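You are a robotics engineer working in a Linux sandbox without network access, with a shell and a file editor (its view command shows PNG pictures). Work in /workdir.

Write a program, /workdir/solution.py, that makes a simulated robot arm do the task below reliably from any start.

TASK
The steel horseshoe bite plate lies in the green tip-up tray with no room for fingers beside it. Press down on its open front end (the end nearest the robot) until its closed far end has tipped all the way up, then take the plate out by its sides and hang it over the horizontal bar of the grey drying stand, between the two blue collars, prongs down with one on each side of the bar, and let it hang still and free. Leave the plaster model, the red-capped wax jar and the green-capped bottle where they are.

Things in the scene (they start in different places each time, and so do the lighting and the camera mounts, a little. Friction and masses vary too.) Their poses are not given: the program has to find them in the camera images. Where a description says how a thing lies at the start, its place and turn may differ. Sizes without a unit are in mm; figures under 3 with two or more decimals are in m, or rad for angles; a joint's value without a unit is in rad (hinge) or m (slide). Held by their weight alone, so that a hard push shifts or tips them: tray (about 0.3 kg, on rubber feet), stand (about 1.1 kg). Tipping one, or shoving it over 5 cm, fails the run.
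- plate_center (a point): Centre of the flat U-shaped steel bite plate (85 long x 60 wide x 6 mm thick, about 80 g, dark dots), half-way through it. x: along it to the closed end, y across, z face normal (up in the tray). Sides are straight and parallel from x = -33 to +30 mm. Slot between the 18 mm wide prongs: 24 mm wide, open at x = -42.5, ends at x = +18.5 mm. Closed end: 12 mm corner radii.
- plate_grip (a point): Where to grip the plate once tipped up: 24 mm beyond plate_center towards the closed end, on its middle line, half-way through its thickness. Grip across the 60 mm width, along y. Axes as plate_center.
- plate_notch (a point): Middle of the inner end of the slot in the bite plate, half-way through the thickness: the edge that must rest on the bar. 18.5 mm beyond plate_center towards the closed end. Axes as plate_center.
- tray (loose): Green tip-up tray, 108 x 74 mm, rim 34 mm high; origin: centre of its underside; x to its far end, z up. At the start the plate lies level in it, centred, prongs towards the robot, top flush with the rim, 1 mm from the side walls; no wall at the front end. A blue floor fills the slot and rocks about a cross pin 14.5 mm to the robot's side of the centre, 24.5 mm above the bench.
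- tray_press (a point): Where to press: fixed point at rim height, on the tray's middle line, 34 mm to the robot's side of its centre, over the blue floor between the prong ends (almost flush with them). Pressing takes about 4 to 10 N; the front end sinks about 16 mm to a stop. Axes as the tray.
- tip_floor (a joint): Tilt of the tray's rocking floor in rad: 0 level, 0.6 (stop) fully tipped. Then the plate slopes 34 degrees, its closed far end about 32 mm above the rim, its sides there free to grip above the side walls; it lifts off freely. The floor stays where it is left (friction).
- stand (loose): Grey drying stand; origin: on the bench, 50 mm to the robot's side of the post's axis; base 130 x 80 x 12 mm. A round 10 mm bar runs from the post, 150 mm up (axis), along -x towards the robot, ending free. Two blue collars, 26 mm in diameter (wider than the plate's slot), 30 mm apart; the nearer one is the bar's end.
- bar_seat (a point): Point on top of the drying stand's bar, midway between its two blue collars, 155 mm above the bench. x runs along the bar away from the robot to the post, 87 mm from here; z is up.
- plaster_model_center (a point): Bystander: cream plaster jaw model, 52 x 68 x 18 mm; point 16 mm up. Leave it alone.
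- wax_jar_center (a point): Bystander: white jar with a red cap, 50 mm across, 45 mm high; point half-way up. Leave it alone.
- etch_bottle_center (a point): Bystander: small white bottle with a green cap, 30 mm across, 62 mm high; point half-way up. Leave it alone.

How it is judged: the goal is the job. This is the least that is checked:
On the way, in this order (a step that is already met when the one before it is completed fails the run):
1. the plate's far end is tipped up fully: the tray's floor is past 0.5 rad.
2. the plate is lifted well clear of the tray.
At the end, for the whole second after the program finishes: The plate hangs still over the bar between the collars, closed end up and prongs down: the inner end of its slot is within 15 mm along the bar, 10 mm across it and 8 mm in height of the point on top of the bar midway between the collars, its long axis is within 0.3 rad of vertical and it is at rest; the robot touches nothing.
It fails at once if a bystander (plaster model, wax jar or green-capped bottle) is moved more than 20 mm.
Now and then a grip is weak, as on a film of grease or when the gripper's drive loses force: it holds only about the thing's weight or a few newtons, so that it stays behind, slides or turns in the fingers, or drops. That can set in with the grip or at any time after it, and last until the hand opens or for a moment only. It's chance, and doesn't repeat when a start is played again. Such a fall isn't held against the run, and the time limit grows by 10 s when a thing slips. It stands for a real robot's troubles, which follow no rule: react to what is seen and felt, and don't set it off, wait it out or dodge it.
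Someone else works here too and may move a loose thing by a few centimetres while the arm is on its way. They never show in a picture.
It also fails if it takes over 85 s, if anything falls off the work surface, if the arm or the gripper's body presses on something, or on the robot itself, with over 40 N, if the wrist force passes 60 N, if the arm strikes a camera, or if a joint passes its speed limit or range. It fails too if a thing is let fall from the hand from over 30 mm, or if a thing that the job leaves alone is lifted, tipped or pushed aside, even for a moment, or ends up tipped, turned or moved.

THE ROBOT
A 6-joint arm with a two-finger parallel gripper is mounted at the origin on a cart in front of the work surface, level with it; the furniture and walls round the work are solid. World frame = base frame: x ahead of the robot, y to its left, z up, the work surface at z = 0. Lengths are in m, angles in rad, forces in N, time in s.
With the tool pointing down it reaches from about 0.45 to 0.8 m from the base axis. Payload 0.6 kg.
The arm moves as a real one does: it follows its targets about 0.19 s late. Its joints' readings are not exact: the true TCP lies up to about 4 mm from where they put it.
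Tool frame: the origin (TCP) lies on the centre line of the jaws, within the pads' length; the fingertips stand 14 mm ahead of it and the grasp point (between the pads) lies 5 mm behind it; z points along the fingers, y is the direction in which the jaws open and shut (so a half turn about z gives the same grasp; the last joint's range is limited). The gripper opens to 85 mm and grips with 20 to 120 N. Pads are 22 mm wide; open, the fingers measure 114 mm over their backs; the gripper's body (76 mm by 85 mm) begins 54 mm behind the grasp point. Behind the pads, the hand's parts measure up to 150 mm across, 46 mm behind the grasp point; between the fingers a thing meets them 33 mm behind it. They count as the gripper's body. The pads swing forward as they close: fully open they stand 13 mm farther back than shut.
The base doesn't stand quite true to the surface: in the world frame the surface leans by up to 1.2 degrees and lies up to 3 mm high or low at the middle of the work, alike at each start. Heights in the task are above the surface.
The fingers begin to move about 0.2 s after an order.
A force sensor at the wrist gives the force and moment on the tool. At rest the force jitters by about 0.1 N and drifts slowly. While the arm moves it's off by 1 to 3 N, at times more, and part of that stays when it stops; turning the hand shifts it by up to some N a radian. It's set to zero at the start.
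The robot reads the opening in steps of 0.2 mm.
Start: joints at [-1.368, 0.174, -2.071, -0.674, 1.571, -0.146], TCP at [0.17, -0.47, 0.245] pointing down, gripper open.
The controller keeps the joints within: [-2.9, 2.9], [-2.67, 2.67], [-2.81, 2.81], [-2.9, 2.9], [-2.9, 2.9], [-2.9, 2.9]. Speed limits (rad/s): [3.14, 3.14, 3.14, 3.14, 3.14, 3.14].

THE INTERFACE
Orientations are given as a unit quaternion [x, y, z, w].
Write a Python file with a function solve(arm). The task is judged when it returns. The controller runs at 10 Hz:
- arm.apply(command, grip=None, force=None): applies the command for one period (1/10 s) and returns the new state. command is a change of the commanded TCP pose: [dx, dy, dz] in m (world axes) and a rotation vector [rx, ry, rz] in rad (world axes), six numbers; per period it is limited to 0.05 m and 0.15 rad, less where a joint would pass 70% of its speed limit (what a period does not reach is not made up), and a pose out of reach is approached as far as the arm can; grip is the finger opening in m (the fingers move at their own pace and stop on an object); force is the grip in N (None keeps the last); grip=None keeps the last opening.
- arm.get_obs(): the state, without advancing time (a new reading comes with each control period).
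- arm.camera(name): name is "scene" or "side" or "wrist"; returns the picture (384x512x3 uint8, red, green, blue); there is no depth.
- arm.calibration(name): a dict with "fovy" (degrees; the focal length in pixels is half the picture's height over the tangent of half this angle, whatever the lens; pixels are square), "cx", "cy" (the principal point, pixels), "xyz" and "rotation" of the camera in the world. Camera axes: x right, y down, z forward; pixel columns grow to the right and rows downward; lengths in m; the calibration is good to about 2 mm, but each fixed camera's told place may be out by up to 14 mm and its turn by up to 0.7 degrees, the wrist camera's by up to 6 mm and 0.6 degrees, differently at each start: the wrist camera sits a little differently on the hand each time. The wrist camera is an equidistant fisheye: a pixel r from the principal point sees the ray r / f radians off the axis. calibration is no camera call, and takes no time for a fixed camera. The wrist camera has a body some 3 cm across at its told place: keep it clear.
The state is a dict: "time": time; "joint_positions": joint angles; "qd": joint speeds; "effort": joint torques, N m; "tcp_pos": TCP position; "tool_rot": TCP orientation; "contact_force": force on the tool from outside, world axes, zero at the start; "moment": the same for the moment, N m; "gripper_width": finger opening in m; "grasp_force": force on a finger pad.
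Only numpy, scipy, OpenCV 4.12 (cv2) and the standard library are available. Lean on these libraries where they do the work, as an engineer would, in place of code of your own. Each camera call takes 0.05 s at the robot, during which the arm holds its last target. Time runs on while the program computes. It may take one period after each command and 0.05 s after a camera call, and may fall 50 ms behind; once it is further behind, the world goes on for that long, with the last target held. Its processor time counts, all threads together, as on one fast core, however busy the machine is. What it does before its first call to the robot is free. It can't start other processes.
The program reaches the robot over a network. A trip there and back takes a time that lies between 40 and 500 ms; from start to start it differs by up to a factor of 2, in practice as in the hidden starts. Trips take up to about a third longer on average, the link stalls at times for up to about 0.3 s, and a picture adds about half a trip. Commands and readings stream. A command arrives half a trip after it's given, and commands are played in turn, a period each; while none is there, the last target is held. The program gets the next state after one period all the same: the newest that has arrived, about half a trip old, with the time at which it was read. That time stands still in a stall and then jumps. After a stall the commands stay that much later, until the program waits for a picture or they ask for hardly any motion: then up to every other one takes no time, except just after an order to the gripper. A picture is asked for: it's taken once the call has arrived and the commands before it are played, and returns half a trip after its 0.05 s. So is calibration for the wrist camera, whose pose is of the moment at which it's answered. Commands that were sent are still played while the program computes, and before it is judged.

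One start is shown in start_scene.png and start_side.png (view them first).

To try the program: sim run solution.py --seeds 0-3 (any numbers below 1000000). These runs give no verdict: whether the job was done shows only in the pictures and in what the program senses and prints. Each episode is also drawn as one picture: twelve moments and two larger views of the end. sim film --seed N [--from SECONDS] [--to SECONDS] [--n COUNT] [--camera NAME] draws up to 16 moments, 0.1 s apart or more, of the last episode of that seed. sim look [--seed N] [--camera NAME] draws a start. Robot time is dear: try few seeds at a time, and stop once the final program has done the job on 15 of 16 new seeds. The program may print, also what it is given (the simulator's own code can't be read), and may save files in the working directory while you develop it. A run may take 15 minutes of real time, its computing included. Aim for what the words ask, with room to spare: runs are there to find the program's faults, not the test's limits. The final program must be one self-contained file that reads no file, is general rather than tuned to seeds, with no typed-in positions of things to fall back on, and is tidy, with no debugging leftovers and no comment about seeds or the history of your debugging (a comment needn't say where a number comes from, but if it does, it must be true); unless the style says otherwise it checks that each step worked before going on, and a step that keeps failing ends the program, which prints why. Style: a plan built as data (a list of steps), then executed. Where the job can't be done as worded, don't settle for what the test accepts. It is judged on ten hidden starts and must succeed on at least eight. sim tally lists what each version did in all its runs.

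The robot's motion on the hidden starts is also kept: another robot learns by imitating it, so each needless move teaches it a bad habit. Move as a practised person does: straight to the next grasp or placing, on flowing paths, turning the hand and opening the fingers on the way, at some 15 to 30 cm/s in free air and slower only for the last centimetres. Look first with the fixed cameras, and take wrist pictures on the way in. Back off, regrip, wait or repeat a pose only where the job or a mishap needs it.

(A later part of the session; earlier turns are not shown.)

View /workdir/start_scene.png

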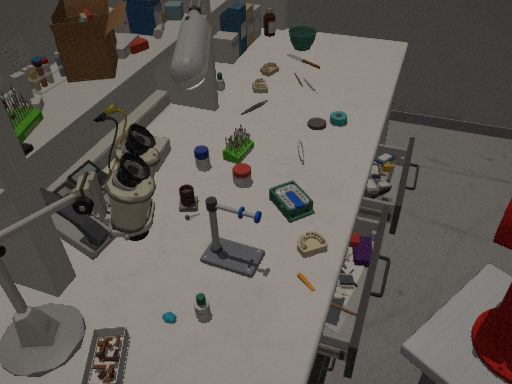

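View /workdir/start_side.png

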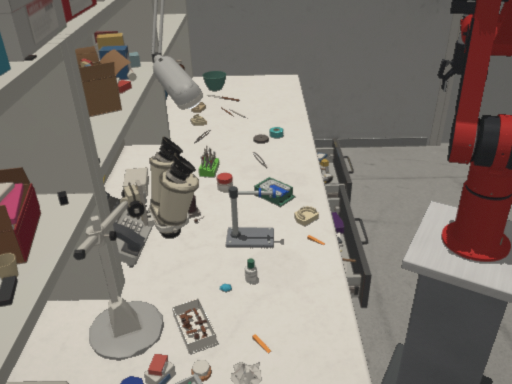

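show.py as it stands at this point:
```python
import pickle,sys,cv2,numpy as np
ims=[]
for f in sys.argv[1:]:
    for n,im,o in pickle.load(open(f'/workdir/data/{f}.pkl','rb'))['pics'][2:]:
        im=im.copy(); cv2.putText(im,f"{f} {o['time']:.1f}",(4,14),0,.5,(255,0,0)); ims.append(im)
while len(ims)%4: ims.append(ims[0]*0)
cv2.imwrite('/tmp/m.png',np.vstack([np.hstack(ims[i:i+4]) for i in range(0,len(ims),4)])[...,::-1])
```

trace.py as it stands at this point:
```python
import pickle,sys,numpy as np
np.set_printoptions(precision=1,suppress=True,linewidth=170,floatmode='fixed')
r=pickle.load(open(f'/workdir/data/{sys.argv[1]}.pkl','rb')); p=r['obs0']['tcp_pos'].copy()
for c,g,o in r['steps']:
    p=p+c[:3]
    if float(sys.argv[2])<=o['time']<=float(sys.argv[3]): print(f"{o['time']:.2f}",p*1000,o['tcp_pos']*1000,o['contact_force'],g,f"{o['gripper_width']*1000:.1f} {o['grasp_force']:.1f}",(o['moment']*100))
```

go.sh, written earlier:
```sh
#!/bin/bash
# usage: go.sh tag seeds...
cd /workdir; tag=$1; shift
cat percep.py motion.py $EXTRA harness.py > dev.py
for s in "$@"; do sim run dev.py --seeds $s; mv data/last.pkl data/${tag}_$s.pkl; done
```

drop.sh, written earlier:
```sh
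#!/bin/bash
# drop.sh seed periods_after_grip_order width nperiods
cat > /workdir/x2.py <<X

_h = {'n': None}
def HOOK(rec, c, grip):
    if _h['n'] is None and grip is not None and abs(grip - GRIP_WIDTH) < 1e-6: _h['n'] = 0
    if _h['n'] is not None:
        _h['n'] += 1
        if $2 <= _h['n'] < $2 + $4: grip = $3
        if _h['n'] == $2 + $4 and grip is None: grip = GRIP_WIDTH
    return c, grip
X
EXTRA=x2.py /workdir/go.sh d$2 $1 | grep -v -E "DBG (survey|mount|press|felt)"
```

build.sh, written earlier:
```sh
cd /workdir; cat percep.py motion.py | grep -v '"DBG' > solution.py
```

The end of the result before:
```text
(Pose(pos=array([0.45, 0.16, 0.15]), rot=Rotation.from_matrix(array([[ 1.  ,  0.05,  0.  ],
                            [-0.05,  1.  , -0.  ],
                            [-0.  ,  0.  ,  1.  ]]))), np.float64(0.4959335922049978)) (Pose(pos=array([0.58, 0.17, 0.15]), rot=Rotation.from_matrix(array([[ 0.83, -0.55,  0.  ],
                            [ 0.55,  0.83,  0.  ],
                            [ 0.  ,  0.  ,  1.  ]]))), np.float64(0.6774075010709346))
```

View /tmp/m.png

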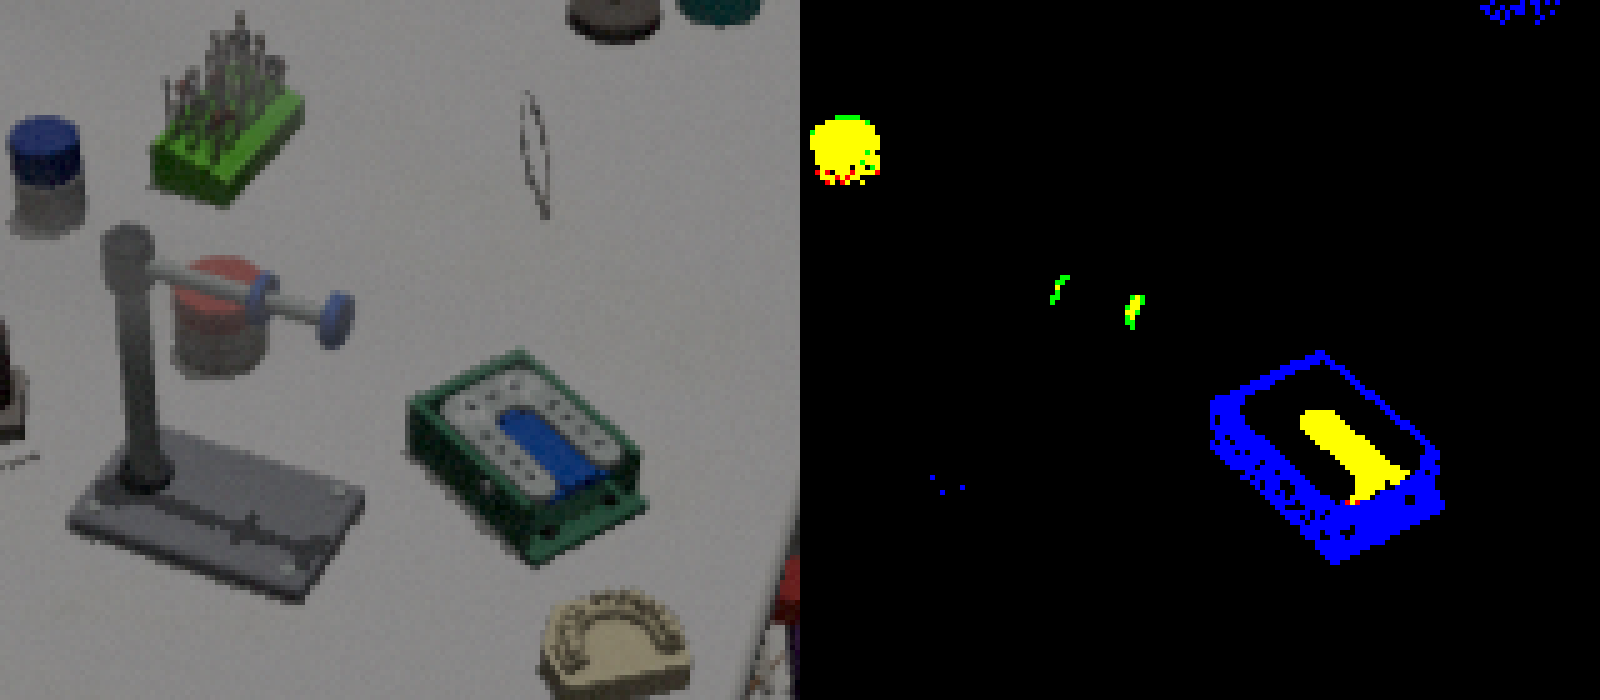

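```bash
cd /workdir; ./go.sh f 105 106 108 | grep -E "seed|peaks|> (al|th|se|re|st)|fail|seat|slide|change|hangs|Error|line"; python3 show.py f_105 f_106; python3 trace.py f_106 13 20 | cut -c1-80
```

View /tmp/m.png

```text
seed 105: ran (27.27 s, 0.44 s of it while the program computed)
  peaks (forces smoothed over 0.04 s; joint_speed as a share of its limit): {'wrist_N': 23.6, 'joint_speed': 0.34}; upsets: ['stand was moved 29 mm at 15.7 s']
    DBG slide -0.00025
    DBG seat (array([0.5835, 0.2889, 0.1509]), np.float64(0.5979369604647895)) False
    DBG > align 13.4
    DBG slide -0.00025
    DBG seat (array([0.5836, 0.2878, 0.1525]), np.float64(0.5891001348392549)) True
    DBG > thread 15.0
    DBG slide -0.00025
    DBG seat (array([0.6063, 0.3076, 0.1495]), np.float64(0.596475052151873)) False
    'thread' failed: the stand has been moved; going on from 'align'.
    DBG > align 17.4
    DBG slide -0.00025
    DBG seat (array([0.6065, 0.3073, 0.1523]), np.float64(0.5919199728784534)) True
    DBG > thread 18.4
    DBG slide 0.00075
    DBG change [ 0.     -0.     -0.0055] 0.29000000000000004
    DBG seat (array([0.6057, 0.3071, 0.1526]), np.float64(0.5990137579356133)) True
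    DBG > seat 19.9
    DBG seat z [0.6018 0.3044 0.1588] True [0.6023 0.3047 0.1576]
    DBG > release 23.9
    The plate hangs still: -6 mm along and -1 mm across the bar from the seat, 0.07 rad from upright.
seed 105 drawn, picture: /workdir/pics/film_42_105.png
seed 106: ran (20.67 s, 0.26 s of it while the program computed)
  peaks (forces smoothed over 0.04 s; joint_speed as a share of its limit): {'wrist_N': 20.59, 'joint_speed': 0.37}
    DBG slide -0.00125
    DBG seat (array([0.5679, 0.1688, 0.1536]), np.float64(0.20574876081834378)) False
    DBG > align 13.1
    DBG slide -0.00125
    DBG seat (array([0.5688, 0.1666, 0.1538]), np.float64(0.19220940742069867)) True
    DBG > thread 14.7
    DBG slide -0.00125
    DBG seat (array([0.5686, 0.1667, 0.1537]), np.float64(0.19180228954751474)) True
    DBG > seat 16.2
    DBG seat z [0.5693 0.1669 0.1586] True [0.5698 0.1668 0.1586]
    DBG > release 17.4
    The plate hangs still: 1 mm along and -1 mm across the bar from the seat, 0.03 rad from upright.
seed 106 drawn, picture: /workdir/pics/film_43_106.png
seed 108: ran (22.83 s, 0.58 s of it while the program computed)
  peaks (forces smoothed over 0.04 s; joint_speed as a share of its limit): {'wrist_N': 23.84, 'joint_speed': 0.39}; upsets: ['stand was moved 27 mm at 14.6 s']
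    DBG slide -0.001
    DBG seat (array([0.498 , 0.2539, 0.1548]), np.float64(0.4909207902039983)) False
    DBG > align 13.9
    DBG slide -0.00125
    DBG seat (array([0.4833, 0.2312, 0.1543]), np.float64(0.48383502900333825)) False
    DBG > align 15.5
    DBG slide -0.00075
    DBG seat (array([0.4836, 0.231 , 0.1537]), np.float64(0.48797923845806)) True
    DBG > thread 16.7
    DBG slide -0.001
    DBG seat (array([0.4835, 0.2313, 0.1548]), np.float64(0.4897255295961778)) True
    DBG > seat 18.2
    DBG seat z [0.4842 0.2317 0.1595] True [0.4845 0.2318 0.1598]
    DBG > release 19.4
    The plate hangs still: 0 mm along and -1 mm across the bar from the seat, 0.00 rad from upright.
seed 108 drawn, picture: /workdir/pics/film_44_108.png
13.31 [550.0 137.5 258.0] [549.4 133.5 260.5] [ 0.2 -0.5 -0.5] None 59.2 26.7 [-
13.41 [552.9 143.0 255.8] [549.4 133.7 260.6] [-0.2 -0.1 -0.2] None 59.2 26.7 [-
13.51 [556.2 149.5 252.9] [549.7 135.3 259.8] [-0.2 -0.8 -0.5] None 59.2 26.7 [-
13.61 [559.3 155.7 249.7] [551.8 139.0 258.5] [-1.2  0.2 -1.3] None 59.2 26.7 [-
13.71 [562.2 161.3 246.1] [555.2 144.5 256.8] [-1.4  0.1  0.1] None 59.2 26.7 [-
13.81 [564.1 165.2 242.9] [559.0 150.6 254.6] [ 0.1  0.1 -1.1] None 59.2 26.7 [-
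13.91 [565.5 167.8 240.1] [562.1 156.2 250.8] [-0.5  0.0 -0.7] None 59.2 26.7 [-
14.01 [566.4 169.6 237.4] [564.6 160.9 247.0] [-0.4 -0.2 -1.1] None 59.2 26.7 [-
14.11 [567.0 170.8 234.9] [566.4 164.4 243.7] [ 0.2 -1.0 -0.0] None 59.2 26.7 [-
14.21 [567.3 171.4 232.4] [567.6 167.0 240.8] [-0.8 -1.6 -1.2] None 59.2 26.7 [-
14.31 [567.3 171.5 230.8] [568.3 168.7 238.1] [ 0.7 -0.7 -0.6] None 59.2 26.7 [-
14.41 [567.3 171.5 230.8] [568.7 169.7 235.6] [-0.3 -0.1  0.0] None 59.2 26.7 [-
14.51 [567.3 171.5 230.8] [568.8 170.2 233.6] [-0.5 -0.7 -1.0] None 59.2 26.7 [-
14.88 [567.8 170.1 228.7] [567.9 170.4 232.4] [-0.0 -0.4 -0.2] None 59.2 26.7 [-
14.97 [568.4 168.5 222.6] [567.9 170.4 232.2] [ 0.0 -0.4 -0.2] None 59.2 26.7 [-
15.07 [568.5 168.1 214.8] [567.9 170.4 231.0] [-0.4 -0.5 -0.8] None 59.2 26.7 [-
15.18 [568.6 167.9 207.0] [568.0 169.0 226.7] [-1.1  0.1 -0.3] None 59.2 26.7 [-
15.28 [568.6 167.9 199.2] [568.3 168.0 220.1] [-0.2 -0.2  0.7] None 59.2 26.7 [-
15.38 [568.6 167.8 191.4] [568.7 167.3 212.8] [ 0.3 -0.8 -0.9] None 59.2 26.7 [-
15.47 [568.6 167.8 183.6] [568.9 167.0 205.3] [ 0.5 -1.2 -1.4] None 59.2 26.7 [-
15.57 [568.6 167.8 175.8] [569.0 166.9 197.7] [-0.2 -0.0 -1.0] None 59.2 26.7 [-
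15.68 [568.6 167.8 169.6] [569.1 166.8 190.0] [ 0.2 -0.8 -0.5] None 59.2 26.7 [-
15.78 [568.6 167.8 166.9] [569.1 166.8 182.3] [-0.5  0.2  0.2] None 59.2 26.7 [-
15.88 [568.6 167.8 166.9] [569.0 166.7 175.4] [-0.2  0.0 -1.3] None 59.2 26.7 [-
15.97 [568.6 167.8 166.9] [568.9 166.7 170.8] [-0.3 -0.3 -1.3] None 59.2 26.7 [-
16.35 [568.7 167.9 164.8] [569.0 166.7 168.4] [-0.5 -0.5 -0.7] None 59.2 26.7 [-
16.45 [568.8 167.9 161.5] [569.0 166.7 168.3] [-0.3 -0.7 -0.3] None 59.2 26.7 [-
16.55 [568.9 168.0 159.3] [569.1 166.7 167.1] [-0.5 -0.1 -0.3] None 59.2 26.7 [-
16.65 [568.9 168.0 159.1] [569.1 166.6 164.6] [-1.2 -0.4 -1.0] None 59.2 26.7 [-
16.75 [568.9 168.0 159.0] [569.1 166.6 161.9] [-0.9 -0.5 -0.8] None 59.2 26.7 [-
16.85 [568.9 168.0 157.8] [569.2 166.5 160.7] [-1.0 -0.2 -0.8] None 59.2 26.7 [-
16.95 [568.9 168.0 156.6] [569.3 166.6 160.4] [-0.4 -0.4 -0.2] None 59.2 26.7 [-
17.05 [568.9 168.0 156.2] [569.3 166.6 159.7] [-0.6 -0.3 -0.8] None 59.2 26.7 [-
17.15 [568.9 168.0 155.5] [569.3 166.6 158.7] [-0.7 -0.2  0.6] None 59.2 26.8 [-
17.25 [568.9 168.0 154.5] [569.6 166.7 158.6] [-1.0 -0.1  1.8] None 59.2 26.9 [-
17.35 [568.9 168.0 154.4] [569.8 166.8 158.6] [-1.0 -0.4  3.5] None 59.2 27.0 [-
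17.45 [568.9 168.0 154.4] [570.0 166.9 158.4] [-1.2 -0.4  6.4] 0.078 59.2 27.2 [
17.55 [568.9 168.0 154.4] [570.1 166.9 158.4] [-1.2 -0.6  7.2] 0.078 59.2 27.3 [
17.65 [568.9 168.0 154.4] [570.2 167.0 158.3] [-0.5 -0.7  5.8] 0.078 59.8 10.7 [
17.75 [568.9 168.0 154.4] [569.2 166.9 155.0] [-0.0 -0.1 -0.2] 0.078 73.2 0.0 [-
17.85 [568.9 168.0 154.4] [569.1 166.9 154.8] [-0.2 -0.2 -0.6] 0.078 78.0 0.0 [-
17.95 [568.9 168.0 154.4] [569.2 166.9 155.2] [-0.6 -0.3  0.5] 0.078 78.0 0.0 [-
18.05 [567.4 167.7 157.1] [569.3 166.9 155.2] [-0.4 -0.3  0.6] None 78.0 0.0 [-8
18.15 [563.7 167.0 164.0] [569.0 166.8 154.9] [-0.3 -0.2 -0.1] None 78.0 0.0 [-9
18.25 [557.7 165.8 175.2] [568.0 166.6 156.4] [ 0.1 -0.1 -0.5] None 78.0 0.0 [-7
18.35 [550.4 164.4 188.8] [565.5 166.2 161.3] [ 0.2  0.1 -0.3] None 78.0 0.0 [-1
18.45 [544.6 163.2 199.7] [561.1 165.6 170.1] [-0.3  0.7 -2.3] None 78.0 0.0 [-8
18.55 [540.3 162.4 207.6] [555.4 164.7 181.8] [-0.6 -0.7  0.2] None 78.0 0.0 [-9
18.65 [537.7 161.9 212.5] [549.5 163.5 193.5] [-0.2 -1.8 -0.6] None 78.0 0.0 [-1
18.75 [536.6 161.7 214.4] [544.4 162.6 203.1] [-0.3  1.3  0.7] None 78.0 0.0 [-6
18.85 [536.6 161.7 214.4] [540.7 161.9 209.9] [-1.1  0.3  1.2] None 78.0 0.0 [-9
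18.95 [536.6 161.7 214.4] [538.5 161.3 213.5] [-0.6 -0.0  0.7] None 78.0 0.0 [-8
```

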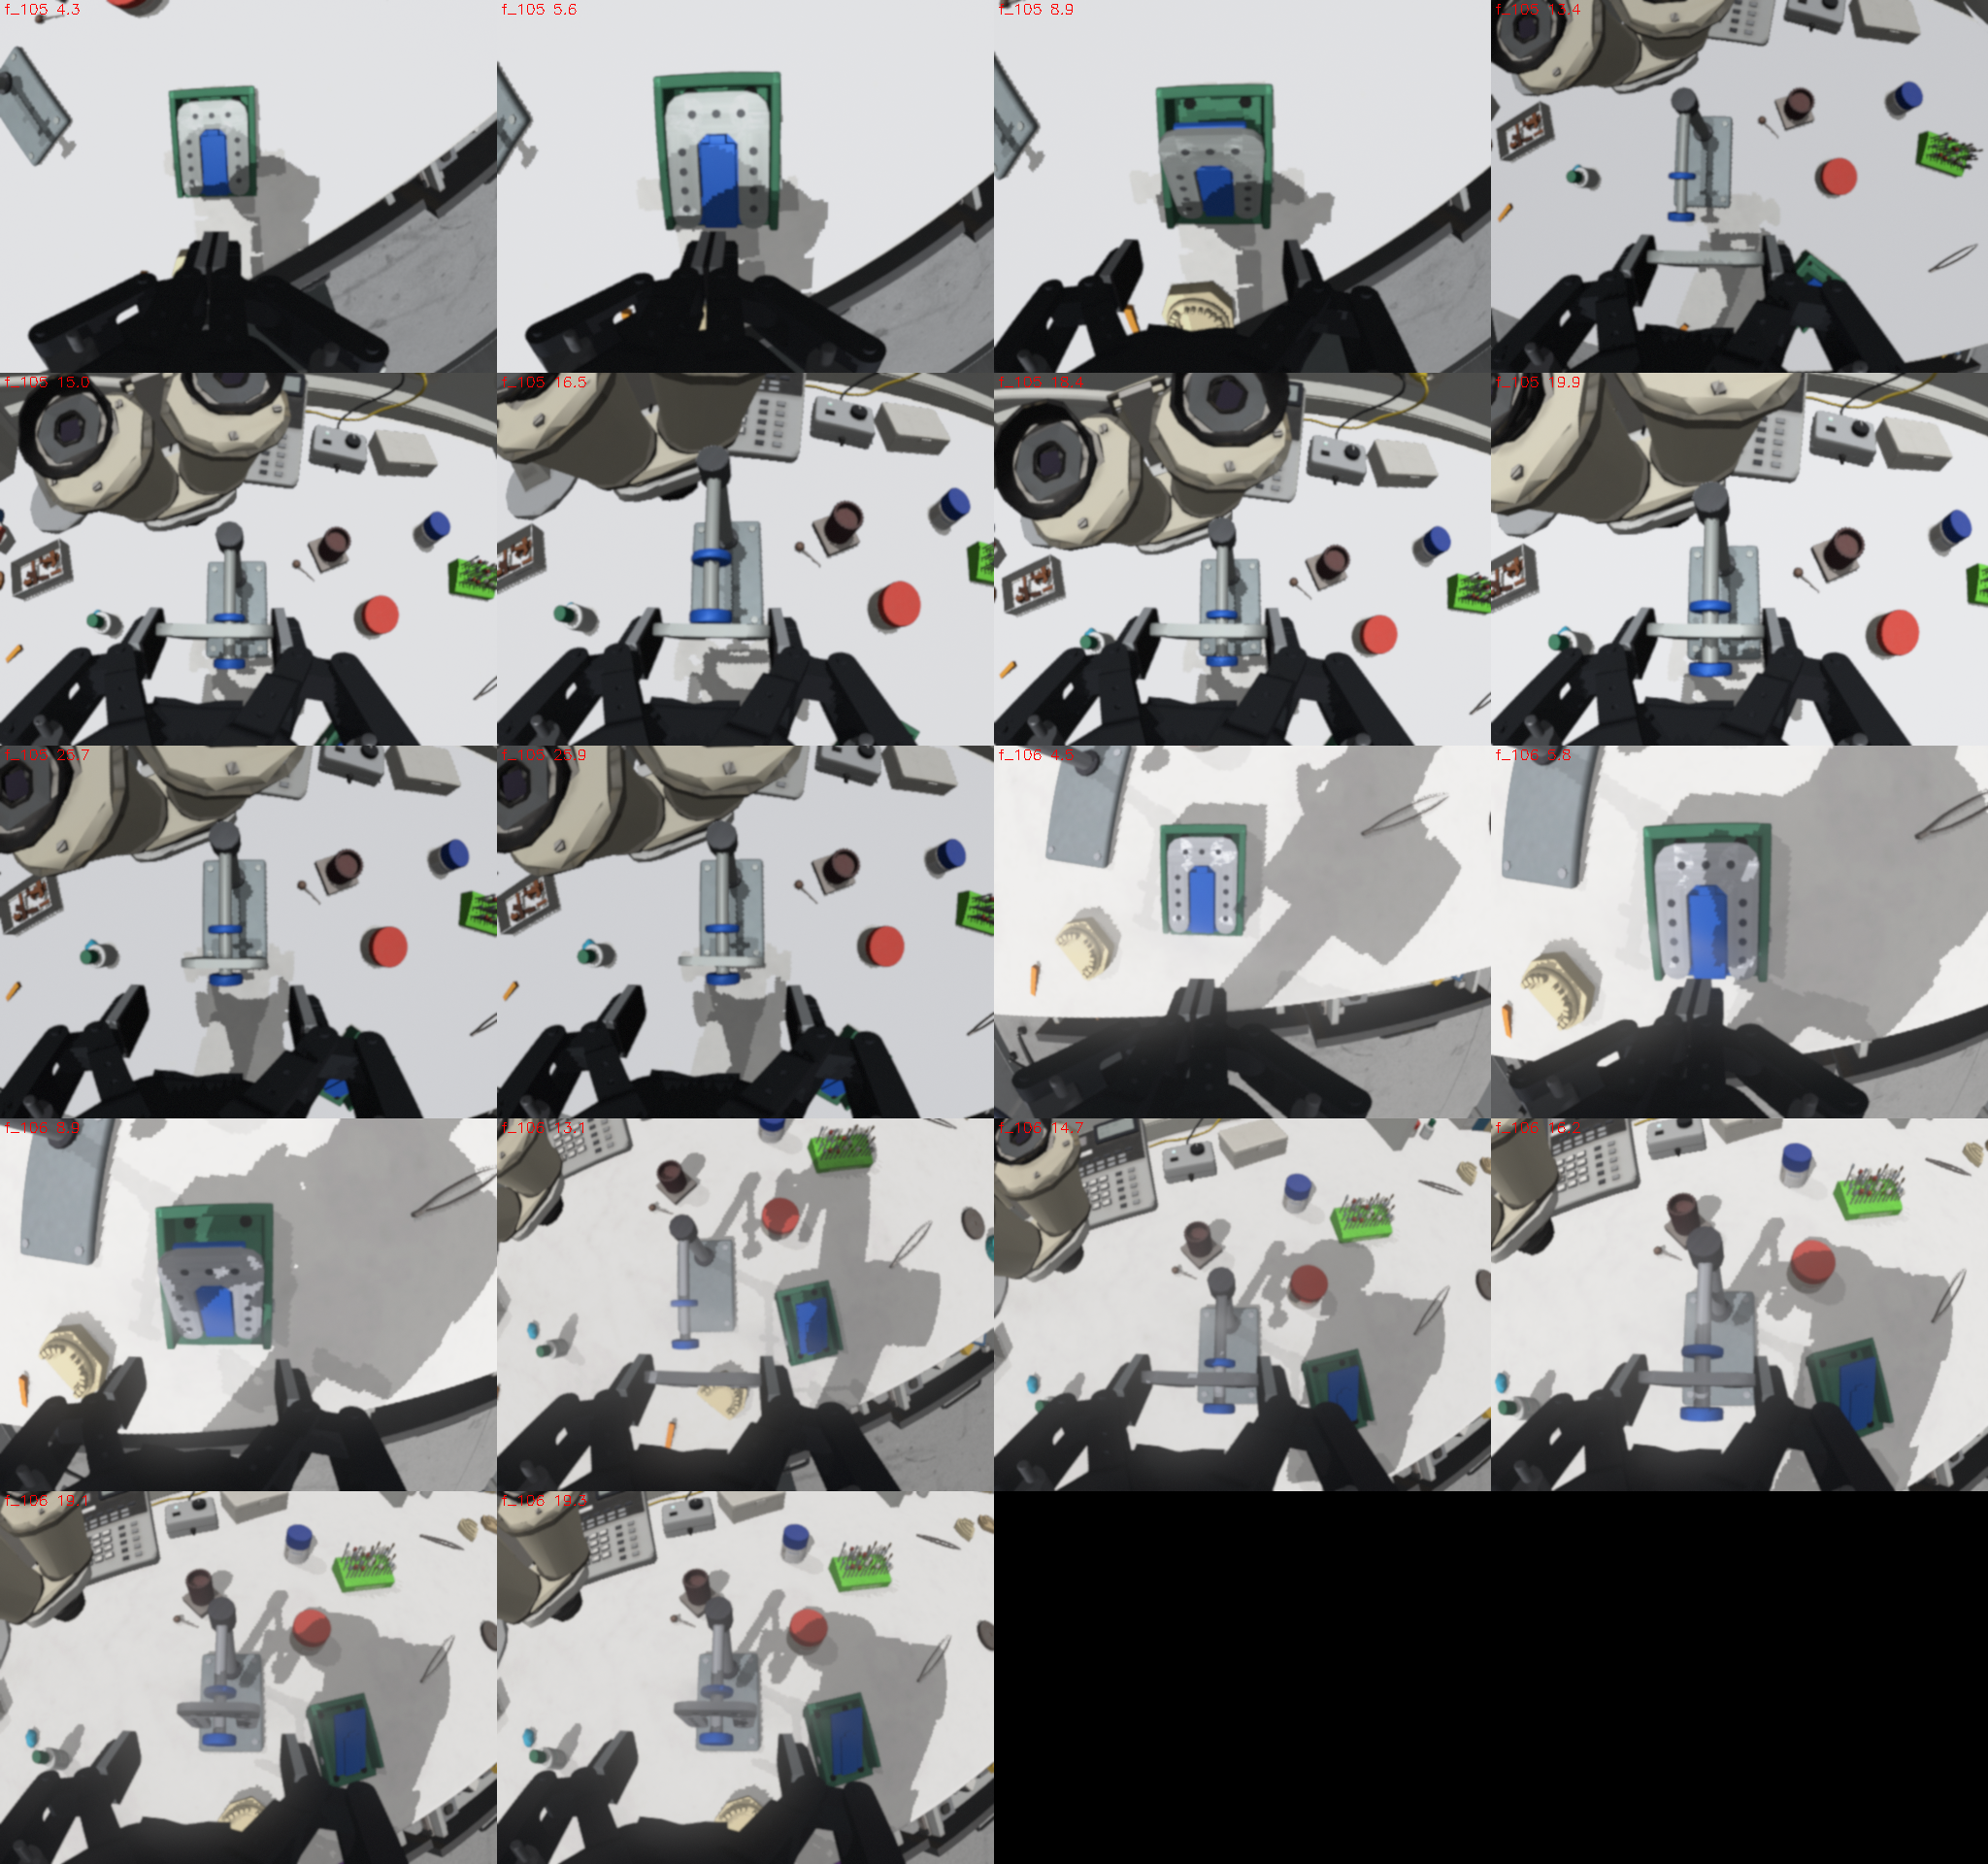

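```bash
cd /workdir && cat percep.py
```

```bash
cd /workdir && cat motion.py | head -330
```

```bash
cd /workdir && cat motion.py | tail -n +331; cat lib.py go.sh drop.sh build.sh
```

```text
"""Tip the bite plate up in its tray, take it out and hang it on the drying stand.

The fixed cameras find the tray and the stand roughly.  The wrist camera, whose mount is
first measured against the finger pads, finds the plate by its dots and the bar by its collars.
The job itself is the list PLAN at the end of this file.  Units are m, rad, N and s.
"""
from collections import Counter
from dataclasses import dataclass, replace
from typing import Callable, NamedTuple

import cv2
import numpy as np
from scipy.ndimage import gaussian_filter1d, map_coordinates
from scipy.optimize import least_squares
from scipy.signal import find_peaks
from scipy.spatial import cKDTree
from scipy.spatial.transform import Rotation
from scipy.special import comb

cv2.setNumThreads(1)

MM = 1e-3
UP = np.array([0.0, 0.0, 1.0])

# Plate, in the axes of plate_center.
PLATE_WIDTH = 60 * MM
PLATE_THICKNESS = 6 * MM
PRONG_WIDTH = 18 * MM
PRONG_MIDDLE = 21 * MM
PLATE_GRIP = np.array([24, 0, 0]) * MM
PLATE_NOTCH = np.array([18.5, 0, 0]) * MM
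PLATE_DOTS = np.array([(x, y, 3) for y in (21, -21) for x in (8, -4, -16, -28)]
                      + [(30, y, 3) for y in (14, 0, -14)]) * MM

# Tray, in its own axes.
PLATE_IN_TRAY = np.array([0, 0, 31]) * MM
TRAY_PRESS = np.array([-34, 0, 34]) * MM
TRAY_PIN = np.array([-14.5, 0, 24.5]) * MM
FULL_TILT = 0.6

# Stand, in the axes of bar_seat.
SEAT_HEIGHT = 155 * MM
BAR_RADIUS = 5 * MM
COLLAR_RADIUS = 12.4 * MM   # this and the faces are as pictured, a little inside the true size
COLLAR_FACES = np.array([(15.7, 20.5), (-22.6, -15.7)]) * MM

# Hand.
PAD_SETBACK = 3.6 * MM      # the pad as pictured ends this far short of the tip as felt


# ---------------------------------------------------------------- geometry

class Pose(NamedTuple):
    pos: np.ndarray
    rot: Rotation

    def __matmul__(self, other):
        return Pose(self.at(other.pos), self.rot * other.rot)

    def at(self, points):
        """Points given in this frame, in the outer frame."""
        return self.pos + np.asarray(points) @ self.rot.as_matrix().T

    def inv(self):
        back = self.rot.inv()
        return Pose(-back.apply(self.pos), back)

    def axis(self, index):
        return self.rot.as_matrix()[:, index]

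    def shifted(self, offset):
        return Pose(self.pos + offset, self.rot)

    def flipped(self):
        return Pose(self.pos, self.rot * HALF_TURN)

    @property
    def yaw(self):
        """Heading of the frame, read from its y axis so that it holds at any slope."""
        y = self.axis(1)
        return np.arctan2(-y[0], y[1])

    @property
    def slope(self):
        """Angle by which the x axis rises."""
        return np.arctan2(self.axis(0)[2], self.axis(2)[2])


def heading(yaw, slope=0.0):
    """Frame turned by yaw, with its x axis raised by slope."""
    return Rotation.from_euler("ZY", [yaw, -slope])


HALF_TURN = Rotation.from_euler("x", np.pi)


def hand_rot(yaw, pitch):
    """Fingers down, camera ahead; a positive pitch swings the fingertips forward."""
    return heading(yaw, pitch) * HALF_TURN


def bezier(control, u):
    control, u = np.array(control), u[:, None]
    k, degree = np.arange(len(control)), len(control) - 1
    return comb(degree, k) * u ** k * (1 - u) ** (degree - k) @ control


def fingertip_z(width):
    """How far the fingertips stand ahead of the TCP: the pads swing on 57 mm links."""
    return -42.7 * MM + np.sqrt((57 * MM) ** 2 - (width / 2 - 6.2 * MM) ** 2)


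@dataclass
class View:
    """A picture with the camera that took it."""
    image: np.ndarray
    pose: Pose
    focal: float
    centre: np.ndarray
    fisheye: bool

    @classmethod
    def of(cls, image, calibration, fisheye=False):
        focal = image.shape[0] / 2 / np.tan(np.radians(calibration["fovy"]) / 2)
        pose = Pose(np.array(calibration["xyz"]), Rotation.from_quat(calibration["rotation"]))
        return cls(image, pose, focal, np.array([calibration["cx"], calibration["cy"]]), fisheye)

    def project(self, points):
        p = (points - self.pose.pos) @ self.pose.rot.as_matrix()
        if not self.fisheye:
            return self.centre + self.focal * p[..., :2] / p[..., 2:]
        radius = np.hypot(p[..., :1], p[..., 1:2]) + 1e-12
        return self.centre + self.focal * np.arctan2(radius, p[..., 2:]) * p[..., :2] / radius

    def normalise(self, pixels):
        """Pixels as points on the camera's plane z = 1."""
        xy = (pixels - self.centre) / self.focal
        if not self.fisheye:
            return xy
        angle = np.linalg.norm(xy, axis=-1, keepdims=True) + 1e-12
        return xy * np.tan(angle) / angle

    def on_level(self, pixels, height):
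        """Where the rays of the pixels meet the level plane at a height."""
        xy = self.normalise(pixels)
        rays = self.pose.rot.apply(np.c_[xy, np.ones(len(xy))])
        return self.pose.pos + rays * (height - self.pose.pos[2]) / rays[:, 2:]


def sample(image, pixels):
    return map_coordinates(image, [pixels[..., 1], pixels[..., 0]], order=1, mode="nearest")


def smooth(image, sigma=0.6):
    return cv2.GaussianBlur(image.astype(np.float32), (0, 0), sigma)


def snap_to_edges(grey, pixels, normals, reach):
    """Move pixels along their normals to the steepest darkening; also tell which found one."""
    steps = np.arange(-reach - 0.5, reach + 0.51, 0.25)
    profile = sample(grey, pixels + steps[:, None, None] * normals)
    drop = profile[:-4] - profile[4:]
    peak = drop.max(0)
    weight = np.clip(drop - 0.6 * peak, 0, None) + 1e-9
    offset = steps[2:-2] @ weight / weight.sum(0)
    return pixels + offset[:, None] * normals, peak > 3


def blue_mask(image):
    """The blue of the collars and the tray's floor, in shade or washed out by glare, but not bluish grey."""
    red, green, blue = cv2.split(image.astype(np.float32))
    return ((blue - green > 0.16 * blue + 8) & (green > red)).astype(np.uint8)


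def green_mask(image):
    return cv2.inRange(cv2.cvtColor(image, cv2.COLOR_RGB2HSV), (62, 50, 12), (88, 255, 200)) // 255


# ---------------------------------------------------------------- fixed cameras

def search_bench(view, anchor, features):
    """Best upright pose of a thing that has a blue point at `anchor`, and its score from 0 to 1.

    Each feature is a map with values from 0 to 1 and the thing's points at which it should be 1.
    """
    spots = view.on_level(np.argwhere(blue_mask(view.image))[:, ::-1], anchor[2])
    reach = np.hypot(spots[:, 0], spots[:, 1])
    spots = spots[(reach > 0.35) & (reach < 0.85) & (spots[:, 0] > 0.2)]
    spots = np.unique(np.round(spots / (4 * MM)), axis=0) * 4 * MM
    if not len(spots):
        return None, 0.0
    spots[:, 2] = anchor[2]
    yaws = np.arctan2(spots[:, 1], spots[:, 0])[:, None] + np.linspace(-1.3, 1.3, 27)
    turns = Rotation.from_euler("z", yaws.reshape(-1, 1)).as_matrix()
    origins = np.repeat(spots, yaws.shape[1], axis=0) - turns @ anchor
    score = np.ones(len(origins))
    alive = np.arange(len(origins))
    for values, points in features:
        world = origins[alive, None] + np.array(points) * MM @ turns[alive].transpose(0, 2, 1)
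        score[alive] *= sample(values, view.project(world)).mean(1)
        alive = alive[score[alive] > 0.03]
    best = score.argmax()
    return Pose(origins[best], Rotation.from_matrix(turns[best])), score[best] ** (1 / len(features))


def spot_tray(view):
    blue, green = smooth(blue_mask(view.image)), smooth(green_mask(view.image))
    slot = [(x, y, 34) for x in range(-38, 15, 10) for y in (-7, 7)]
    prongs = [(x, y, 34) for x in (-30, -10, 10, 30) for y in (-21, 21)] + [(30, 0, 34)]
    rim = [(x, y, 32) for x in (-35, -10, 15, 45) for y in (-35, 35)] + [(50, y, 32) for y in (-20, 0, 20)]
    return search_bench(view, np.array([-12, 0, 34]) * MM,
                        [(blue, slot), (green, rim), (1 - np.maximum(blue, green), prongs)])


def spot_seat(view):
    blue = smooth(blue_mask(view.image))
    grey = smooth(view.image.max(2))
    shade = grey / cv2.dilate(grey, np.ones((25, 25), np.uint8))
    height = (SEAT_HEIGHT - BAR_RADIUS) / MM
    near, far = ([(x, 0, height + 9), (x, 9, height), (x, -9, height)] for x in (-19, 18))
    bar = [(x, 0, height) for x in (-2, 2, 40, 55)]
    cap = [(87, 0, z) for z in (height, height + 8)]
    post = [(87, 0, z) for z in range(20, 140, 15)]
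    foot, score = search_bench(view, np.array([-19, 0, height]) * MM, [
        (blue, far), (blue, near), (1 - blue, bar),
        (np.clip((0.7 - shade) / 0.3, 0, 1), cap), (np.clip((0.9 - shade) / 0.25, 0, 1), post)])
    return foot and foot.shifted(SEAT_HEIGHT * UP), score


# ---------------------------------------------------------------- wrist camera mount

def pad_edges(width):
    """Points on the pads' edges in the tool frame, with each edge's direction and its dark side."""
    edges = [((11, 1.43, -2), (11, 1.43, -34), (0, -1, 0)),     # grey flank against the black lining
             ((11, 2, 0), (11, 6.3, 0), (0, 0, -1))]            # the flank's tip
    if width > 20 * MM:
        edges += [((11, 6.8, -9), (11, 6.8, -34), (0, 1, 0)),   # grey flank against the finger
                  ((-10.7, 0.2, -2), (-10.7, 0.2, -25), (0, 1, 0))]   # the lining's far edge
    rows = [(point, np.subtract(end, start) / 30, dark)
            for start, end, dark in edges for point in np.linspace(start, end, 8)]
    points, along, dark = np.array(rows).transpose(1, 0, 2) * MM
    points = points + [0, width / 2, fingertip_z(width) - PAD_SETBACK]
    return [np.vstack([part, part * [1, -1, 1]]) for part in (points, along, dark)]


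def fit_mount(pad_views):
    """The wrist camera's pose on the hand, from (view posed in the tool frame, opening) pairs."""
    told = pad_views[0][0]
    greys, points, normals = [], [], []
    for view, width in pad_views:
        edge, along, dark = pad_edges(width)
        pixels = told.project(edge)
        normal = (told.project(edge + along) - pixels)[:, ::-1] * [1, -1]
        normal *= np.sign(np.sum((told.project(edge + dark) - pixels) * normal, axis=1, keepdims=True))
        greys.append(smooth(view.image.mean(2), 0.7))
        points.append(edge)
        normals.append(normal / np.linalg.norm(normal, axis=1, keepdims=True))

    shifts = np.mgrid[-8:9, -8:9, -8:9:2].reshape(3, -1).T * MM
    shifts = shifts[np.linalg.norm(shifts, axis=1) < 8.5 * MM]
    contrast = 0
    for grey, edge, normal in zip(greys, points, normals):
        pixels = told.project(edge[::2] - shifts[:, None])
        light, dark = sample(grey, pixels - 1.5 * normal[::2]), sample(grey, pixels + 1.5 * normal[::2])
        contrast = contrast + np.clip((light - dark) / (light + dark + 5), -0.1, 0.3).sum(1)

    def camera(x):
        return replace(told, pose=Pose(told.pose.pos + x[:3] * MM,
                                       Rotation.from_rotvec(x[3:] * 0.005) * told.pose.rot))

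    x = np.r_[shifts[contrast.argmax()] / MM, 0, 0, 0]
    edge, normal = np.vstack(points), np.vstack(normals)
    for reach in (2.5, 1.5):
        snapped = [snap_to_edges(g, camera(x).project(p), n, reach) for g, p, n in zip(greys, points, normals)]
        pixels, found = (np.concatenate(part) for part in zip(*snapped))
        fit = least_squares(
            lambda x: np.r_[np.sum((camera(x).project(edge) - pixels) * normal, axis=1)[found], 0.4 * x[3:]],
            x, loss="cauchy", f_scale=0.4, max_nfev=12)
        x = fit.x
    agreed = np.sum(np.abs(fit.fun[:-3]) < 0.6) / len(edge)
    return camera(x).pose, agreed


# ---------------------------------------------------------------- plate

def find_dots(image):
    """Centres of small spots that are darker than all round them."""
    grey = smooth(image[..., 0])
    dots = []
    for size, level in ((13, 0.42), (13, 0.3), (13, 0.2), (7, 0.25), (7, 0.13)):
        around = cv2.morphologyEx(grey, cv2.MORPH_CLOSE, np.ones((size, size), np.uint8))
        depth = 1 - grey / (around + 1)
        _, labels, stats, _ = cv2.connectedComponentsWithStats((depth > level).astype(np.uint8))
        for label in np.flatnonzero((stats[:, 2:4].max(1) < 15) & (stats[:, 4] > 2)
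                                    & (stats[:, 4] > 0.45 * stats[:, 2] * stats[:, 3])):
            x, y, w, h, _ = stats[label]
            box = np.s_[y:y + h, x:x + w]
            rows, columns = np.nonzero(labels[box] == label)
            weight = depth[box][rows, columns] - level
            if around[y, x] > 35:
                dots.append([x + columns @ weight / weight.sum(), y + rows @ weight / weight.sum()])
    dots = np.array(dots).reshape(-1, 2)
    repeats = cKDTree(dots).query_pairs(2.0, output_type="ndarray")[:, 1]
    return np.delete(dots, repeats, axis=0)


def guess_dot_layouts(spots, count=12):
    """Likely places of the plate's dots among spots in a plane: three in a row and one more fix a guess."""
    tree = cKDTree(spots)
    pairs = tree.query_pairs(18 * MM, output_type="ndarray")
    a, b = np.vstack([pairs, pairs[:, ::-1]]).T
    spacing = np.linalg.norm(spots[b] - spots[a], axis=1)
    miss, c = tree.query(2 * spots[b] - spots[a])
    in_row = (miss < 0.22 * spacing) & (spacing > 6 * MM)
    guesses = [np.empty((0, len(PLATE_DOTS), 2))]
    for first, last in zip(spots[a[in_row]], spots[c[in_row]]):
        others = spots[tree.query_ball_point(first, 80 * MM)]
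        for start in (0, 1):
            local = PLATE_DOTS[:, :2] - PLATE_DOTS[start, :2]
            along = (last - first) / local[start + 2, 0]
            row = first + np.outer(local[:, 0], along)
            for facing in (4 + start, 6 + start, 10):
                across = (others - row[facing]) / local[facing, 1]
                area = np.abs(across @ [along[1], -along[0]])
                plausible = (area > 0.4) & (area < 2) & (np.abs(across @ along) < 0.6 * area)
                guesses.append(row + local[:, 1:] * across[plausible, None])
    guesses = np.concatenate(guesses)
    miss = tree.query(guesses, distance_upper_bound=5 * MM)[0]
    return guesses[np.argsort(np.minimum(miss, 5 * MM).sum(1))[:count]]


def locate_plate(view, expected, radius):
    """Pose of a plate lying roughly in the expected plane, z on the side that is seen, or None."""
    dots = find_dots(view.image)
    local = replace(view, pose=expected.inv() @ view.pose)
    spots = local.on_level(dots, 0.0)[:, :2]
    close = np.linalg.norm(spots, axis=1) < radius + 50 * MM
    if close.sum() < 7:
        return None
    dots, spots = dots[close], spots[close]
    tree, flat = cKDTree(dots), view.normalise(dots)
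    best, best_score = None, 5.5
    for guess in guess_dot_layouts(spots):
        layout = local.project(np.c_[guess, np.zeros(len(guess))])
        along, across = layout[0] - layout[3], layout[0] - layout[4]
        if along[0] * across[1] - along[1] * across[0] > 0:
            layout = layout[[4, 5, 6, 7, 0, 1, 2, 3, 10, 9, 8]]
        for tolerance in (0.1 * np.linalg.norm(along), 2.5, 1.2):
            miss, index = tree.query(layout)
            seen = miss < tolerance
            if len(set(index[seen])) < 6 or not (seen[:4].any() and seen[4:8].any()):
                break
            model, marks = PLATE_DOTS[seen], flat[index[seen]]
            _, turn, shift = cv2.solvePnP(model / MM, marks, np.eye(3), None, flags=cv2.SOLVEPNP_SQPNP)
            turn, shift = cv2.solvePnPRefineLM(model / MM, marks, np.eye(3), None, turn, shift)
            plate = view.pose @ Pose(shift.ravel() * MM, Rotation.from_rotvec(turn.ravel()))
            layout = view.project(plate.at(PLATE_DOTS))
        else:
            score = np.clip(1 - (tree.query(layout)[0] / 1.2) ** 2, 0, 1).sum()
            if score > best_score and seen[8:].any() and np.linalg.norm(plate.pos - expected.pos) < radius:
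                best, best_score = plate, score
            if best_score > 9:
                break
    return best


def plate_outline():
    """The plate's outline as an anticlockwise polygon: its corners (x, y) and the sides that follow them."""
    def arc(x, y, radius, start, end, count):
        angles = np.radians(np.linspace(start, end, count))
        return np.c_[x + radius * np.cos(angles), y + radius * np.sin(angles)]

    edge = 29.5     # the pads hide a sliver of each side
    half = np.vstack([np.linspace((42.5, 0), (42.5, 13), 4), arc(30.5, edge - 12, 12, 0, 90, 5),
                      np.linspace((22, edge), (-25, edge), 6), arc(-33.5, edge - 9, 9, 90, 270, 7),
                      np.linspace((-24, 12), (12.5, 12), 5), [(18.5, 6), (18.5, 0)]])
    corners = np.vstack([half, half[-2::-1] * [1, -1]]) * MM
    return corners[:-1], np.diff(corners, axis=0)


def edge_evidence(view, gradient, origins, turns):
    """For each trial pose of the plate, how much of its visible edges the picture bears out, in pixels.

    Pixels and gradients are handled as complex numbers.
    """
    corners, sides = plate_outline()
    eye = np.einsum("nji,nj->ni", turns, view.pose.pos - origins)
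    to_eye = eye[:, None, :2] - corners
    wall_seen = to_eye[..., 0] * sides[:, 1] > to_eye[..., 1] * sides[:, 0]
    lift = turns[:, None, :, 2] * np.sign(eye[:, None, 2:]) * PLATE_THICKNESS / 2
    middle = origins[:, None] + corners @ turns[:, :, :2].transpose(0, 2, 1)
    front, back = (view.project(middle + side * lift) @ [1, 1j] for side in (1, -1))
    # Seen edge-on, the prongs hide behind the closed end and must not count a second time.
    grazing = (np.abs(eye[:, 2:]) - PLATE_THICKNESS / 2) / np.linalg.norm(eye, axis=1, keepdims=True)
    shown = np.where(corners[:, 0] + sides[:, 0] / 2 > 30.5 * MM, 1.0, np.clip(grazing / 0.1, 0, 1))
    wall_ends = np.maximum(shown, np.roll(shown, 1, 1)) * (wall_seen != np.roll(wall_seen, 1, 1))
    total = 0
    for start, end, weight in ((front, np.roll(front, -1, 1), shown),
                               (back, np.roll(back, -1, 1), shown * wall_seen), (front, back, 3 * wall_ends)):
        centre, length = (start + end) / 2, np.abs(end - start) + 1e-6
        found = gradient[np.clip(np.rint(centre.imag).astype(int), 0, gradient.shape[0] - 1),
                         np.clip(np.rint(centre.real).astype(int), 0, gradient.shape[1] - 1)]
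        across = np.abs((found * np.conj(end - start)).imag) / length
        support = across / (across + 0.012) * (across / (np.abs(found) + 1e-6)) ** 4
        total = total + (weight * length * (support - 0.4)).sum(1)
    return total


def grid(x=0, y=0, z=0, pitch=0, roll=0):
    """All combinations of shifts (mm) along the plate's axes and turns about its y and z axes."""
    return np.stack(np.meshgrid(x, y, z, 0, pitch, roll), -1).reshape(-1, 6) * [MM, MM, MM, 1, 1, 1]


def match_edges(view, expected, coarse, fine):
    """Search round the expected pose of the plate: the best pose, its evidence and the expected pose's."""
    light = np.log(smooth(view.image.mean(2), 0.9) + 20)
    gradient = cv2.Sobel(light, -1, 1, 0, scale=1 / 8) + 1j * cv2.Sobel(light, -1, 0, 1, scale=1 / 8)

    def trials(offsets):
        turns = (expected.rot * Rotation.from_rotvec(offsets[:, 3:])).as_matrix()
        return expected.at(PLATE_GRIP + offsets[:, :3]) - turns @ PLATE_GRIP, turns

    leads = coarse[np.argsort(-edge_evidence(view, gradient, *trials(coarse)))[:4]]
    origins, turns = trials((np.vstack([np.zeros(6), leads])[:, None] + fine).reshape(-1, 6))
    evidence = edge_evidence(view, gradient, origins, turns)
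    best = evidence.argmax()
    return Pose(origins[best], Rotation.from_matrix(turns[best])), evidence[best], evidence[:len(fine)].max()


def locate_held_plate(view, held):
    """The plate's pose in the tool frame, in which the view is posed, or None.

    Between the pads it can only have slid in their plane and turned about their axis.
    It is normally seen edge-on, where its dots don't show and its edges have to do.
    """
    for turn in (0.0, 0.5, 1.0):
        plate = locate_plate(view, held @ Pose(PLATE_GRIP, heading(0, turn)) @ Pose(-PLATE_GRIP, heading(0)), 0.04)
        if plate and abs(plate.axis(1)[1]) > 0.99 and abs(plate.pos[1]) < 4 * MM:
            return squared(plate if plate.axis(1) @ held.axis(1) > 0 else plate.flipped())
    plate, evidence, unmoved = match_edges(
        view, held, grid(x=range(-15, 6, 5), z=range(-8, 9), pitch=np.arange(-0.56, 0.2, 0.08)),
        grid(x=range(-2, 3), z=np.arange(-1, 1.1, 0.5), pitch=(-0.03, 0, 0.03)))
    print("DBG inhand", (held.inv() @ plate).at(PLATE_GRIP) - PLATE_GRIP, (held.inv() @ plate).slope, evidence, unmoved)
    if evidence < 20:
        return None
    plate = plate if evidence > unmoved + 20 else held
    slide = slide_on_pad(view, plate)
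    print("DBG slide", slide)
    return plate.shifted(slide * plate.axis(0)) if abs(slide) > 3 * MM else plate


def slide_on_pad(view, plate):
    """How far the plate has slid along its length, from where its corner ends against the far pad."""
    side = -np.sign(view.pose.pos[1] * plate.axis(1)[1])
    slides = np.arange(-20, 8, 0.25)
    corner = np.stack(np.meshgrid(34.8 + slides, 29.15 * side, (-1.5, 0, 1.5)), -1)[0] * MM
    profile = sample(smooth(view.image.mean(2)), view.project(plate.at(corner))).mean(1)
    drop = -gaussian_filter1d(profile, 4, order=1)
    edges = find_peaks(drop, height=max(0.8, 0.3 * drop.max()))[0]
    return slides[edges[-1]] * MM if len(edges) else 0.0


def squared(held):
    """A pose of the plate in the tool frame, centred and squared up as the pads leave it."""
    rot = Rotation.from_euler("y", np.arctan2(-held.axis(0)[2], held.axis(0)[0]))
    return Pose(held.pos * [1, 0, 1], rot if held.axis(1)[1] > 0 else rot * HALF_TURN)


def locate_hanging_plate(view, ideal):
    """The pose of a plate that hangs between the collars, or None."""
    coarse = grid(y=(-2, 0, 2), z=range(-12, 13, 2), roll=np.arange(-0.8, 0.81, 0.1))
    # A plate that hangs askew has shifted sideways and sunk, with the bar towards a corner of its slot.
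    roll = coarse[:, 5]
    coarse[:, :2] += np.c_[-14 * roll ** 2, 18 * np.sin(roll)] * MM
    plate, evidence, _ = match_edges(view, ideal, coarse, grid(
        x=(-2, 0, 2), y=(-0.7, 0, 0.7), z=(-1, 0, 1), pitch=(-0.06, 0, 0.06), roll=(-0.035, 0, 0.035)))
    print("DBG hanging", evidence)
    return plate if evidence > 60 else None


def has_swung(view, plate):
    """Whether the plate has turned from the pose it had in an earlier picture."""
    swings, settling = (-0.14, -0.07, 0, 0.07, 0.14), (-1.5, -0.75, 0, 0.75, 1.5)
    _, evidence, unmoved = match_edges(view, plate, grid(pitch=swings, roll=swings), grid(y=settling, z=settling))
    print("DBG swung", evidence, unmoved)
    return evidence > unmoved + 20


# ---------------------------------------------------------------- bar

def collar_outlines(view, seat):
    """Points on the collars' outlines in the seat's frame, and the inward normals in the picture."""
    angles = np.linspace(0, 2 * np.pi, 36, endpoint=False)
    ring = np.c_[COLLAR_RADIUS * np.cos(angles), COLLAR_RADIUS * np.sin(angles) - BAR_RADIUS]
    points, normals = [], []
    for faces in COLLAR_FACES:
        rims = np.vstack([np.c_[np.full(len(ring), x), ring] for x in faces])
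        pixels = view.project(seat.at(rims))
        hull = cv2.convexHull(pixels.astype(np.float32), returnPoints=False).ravel()
        hull = np.r_[hull, hull[0]]
        sides = np.diff(pixels[hull], axis=0)
        run = np.r_[0, np.cumsum(np.linalg.norm(sides, axis=1))]
        at = (np.arange(48) + 0.5) / 48 * run[-1]
        side = sides[np.searchsorted(run, at) - 1]
        points.append(np.column_stack([np.interp(at, run, rims[hull, k]) for k in range(3)]))
        normals.append(side[:, ::-1] * [-1, 1] / np.linalg.norm(side, axis=1, keepdims=True))
    return np.vstack(points), np.vstack(normals)


def locate_seat(view, guess, radius):
    """Pose of bar_seat within `radius` of the guess, from the two blue collars, or None."""
    blue = blue_mask(view.image)
    _, _, stats, centres = cv2.connectedComponentsWithStats(blue)
    centres = centres[1:][stats[1:, 4] > 25]
    if len(centres) < 2:
        return None
    spots = view.on_level(centres, guess.pos[2] - BAR_RADIUS)
    spots = spots[np.linalg.norm(spots - guess.pos, axis=1) < radius + 25 * MM]
    spacing = COLLAR_FACES[0].mean() - COLLAR_FACES[1].mean()
    pairs = [(np.linalg.norm(far - near - spacing * guess.axis(0)), near, far) for near in spots for far in spots]
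    miss, near, far = min(pairs, key=lambda pair: pair[0], default=(np.inf, None, None))
    if miss > 0.6 * spacing:
        return None

    def seat(x):
        return Pose(x[:3] * MM, heading(x[3] / 50))

    red, blue = smooth(view.image[..., 0]), smooth(blue)
    x = np.r_[((near + far) / 2 + BAR_RADIUS * UP) / MM, 50 * np.arctan2(*(far - near)[1::-1])]
    for reach in (4.0, 2.0, 1.5):
        points, normals = collar_outlines(view, seat(x))
        pixels, found = snap_to_edges(red, view.project(seat(x).at(points)), normals, reach)
        found &= (sample(blue, pixels + 2 * normals) > 0.5) & (sample(blue, pixels - 2.5 * normals) < 0.5)
        if found.reshape(2, -1).mean(1).min() < 0.3:
            return None
        fit = least_squares(lambda x: np.sum((view.project(seat(x).at(points)) - pixels) * normals, axis=1)[found],
                            x, loss="soft_l1", f_scale=0.4, max_nfev=10)
        x = fit.x
    return seat(x) if np.median(np.abs(fit.fun)) < 0.6 else None


def collars_in_place(view, seat):
    """Whether what shows of the collars, which may be partly hidden, is where it should be."""
    pixels = np.argwhere(blue_mask(view.image))[:, ::-1].astype(float)
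    if not len(pixels):
        return False
    spots = seat.inv().at(view.on_level(pixels, seat.pos[2] - BAR_RADIUS))
    pixels = pixels[(np.abs(spots[:, 0]) < 0.075) & (np.abs(spots[:, 1]) < 0.03)]
    outlines = view.project(seat.at(collar_outlines(view, seat)[0])).astype(np.float32).reshape(2, -1, 2)
    inside = sum(any(cv2.pointPolygonTest(outline, pixel, True) > -2.5 for outline in outlines) for pixel in pixels)
    return inside > max(120, 0.93 * len(pixels))
```

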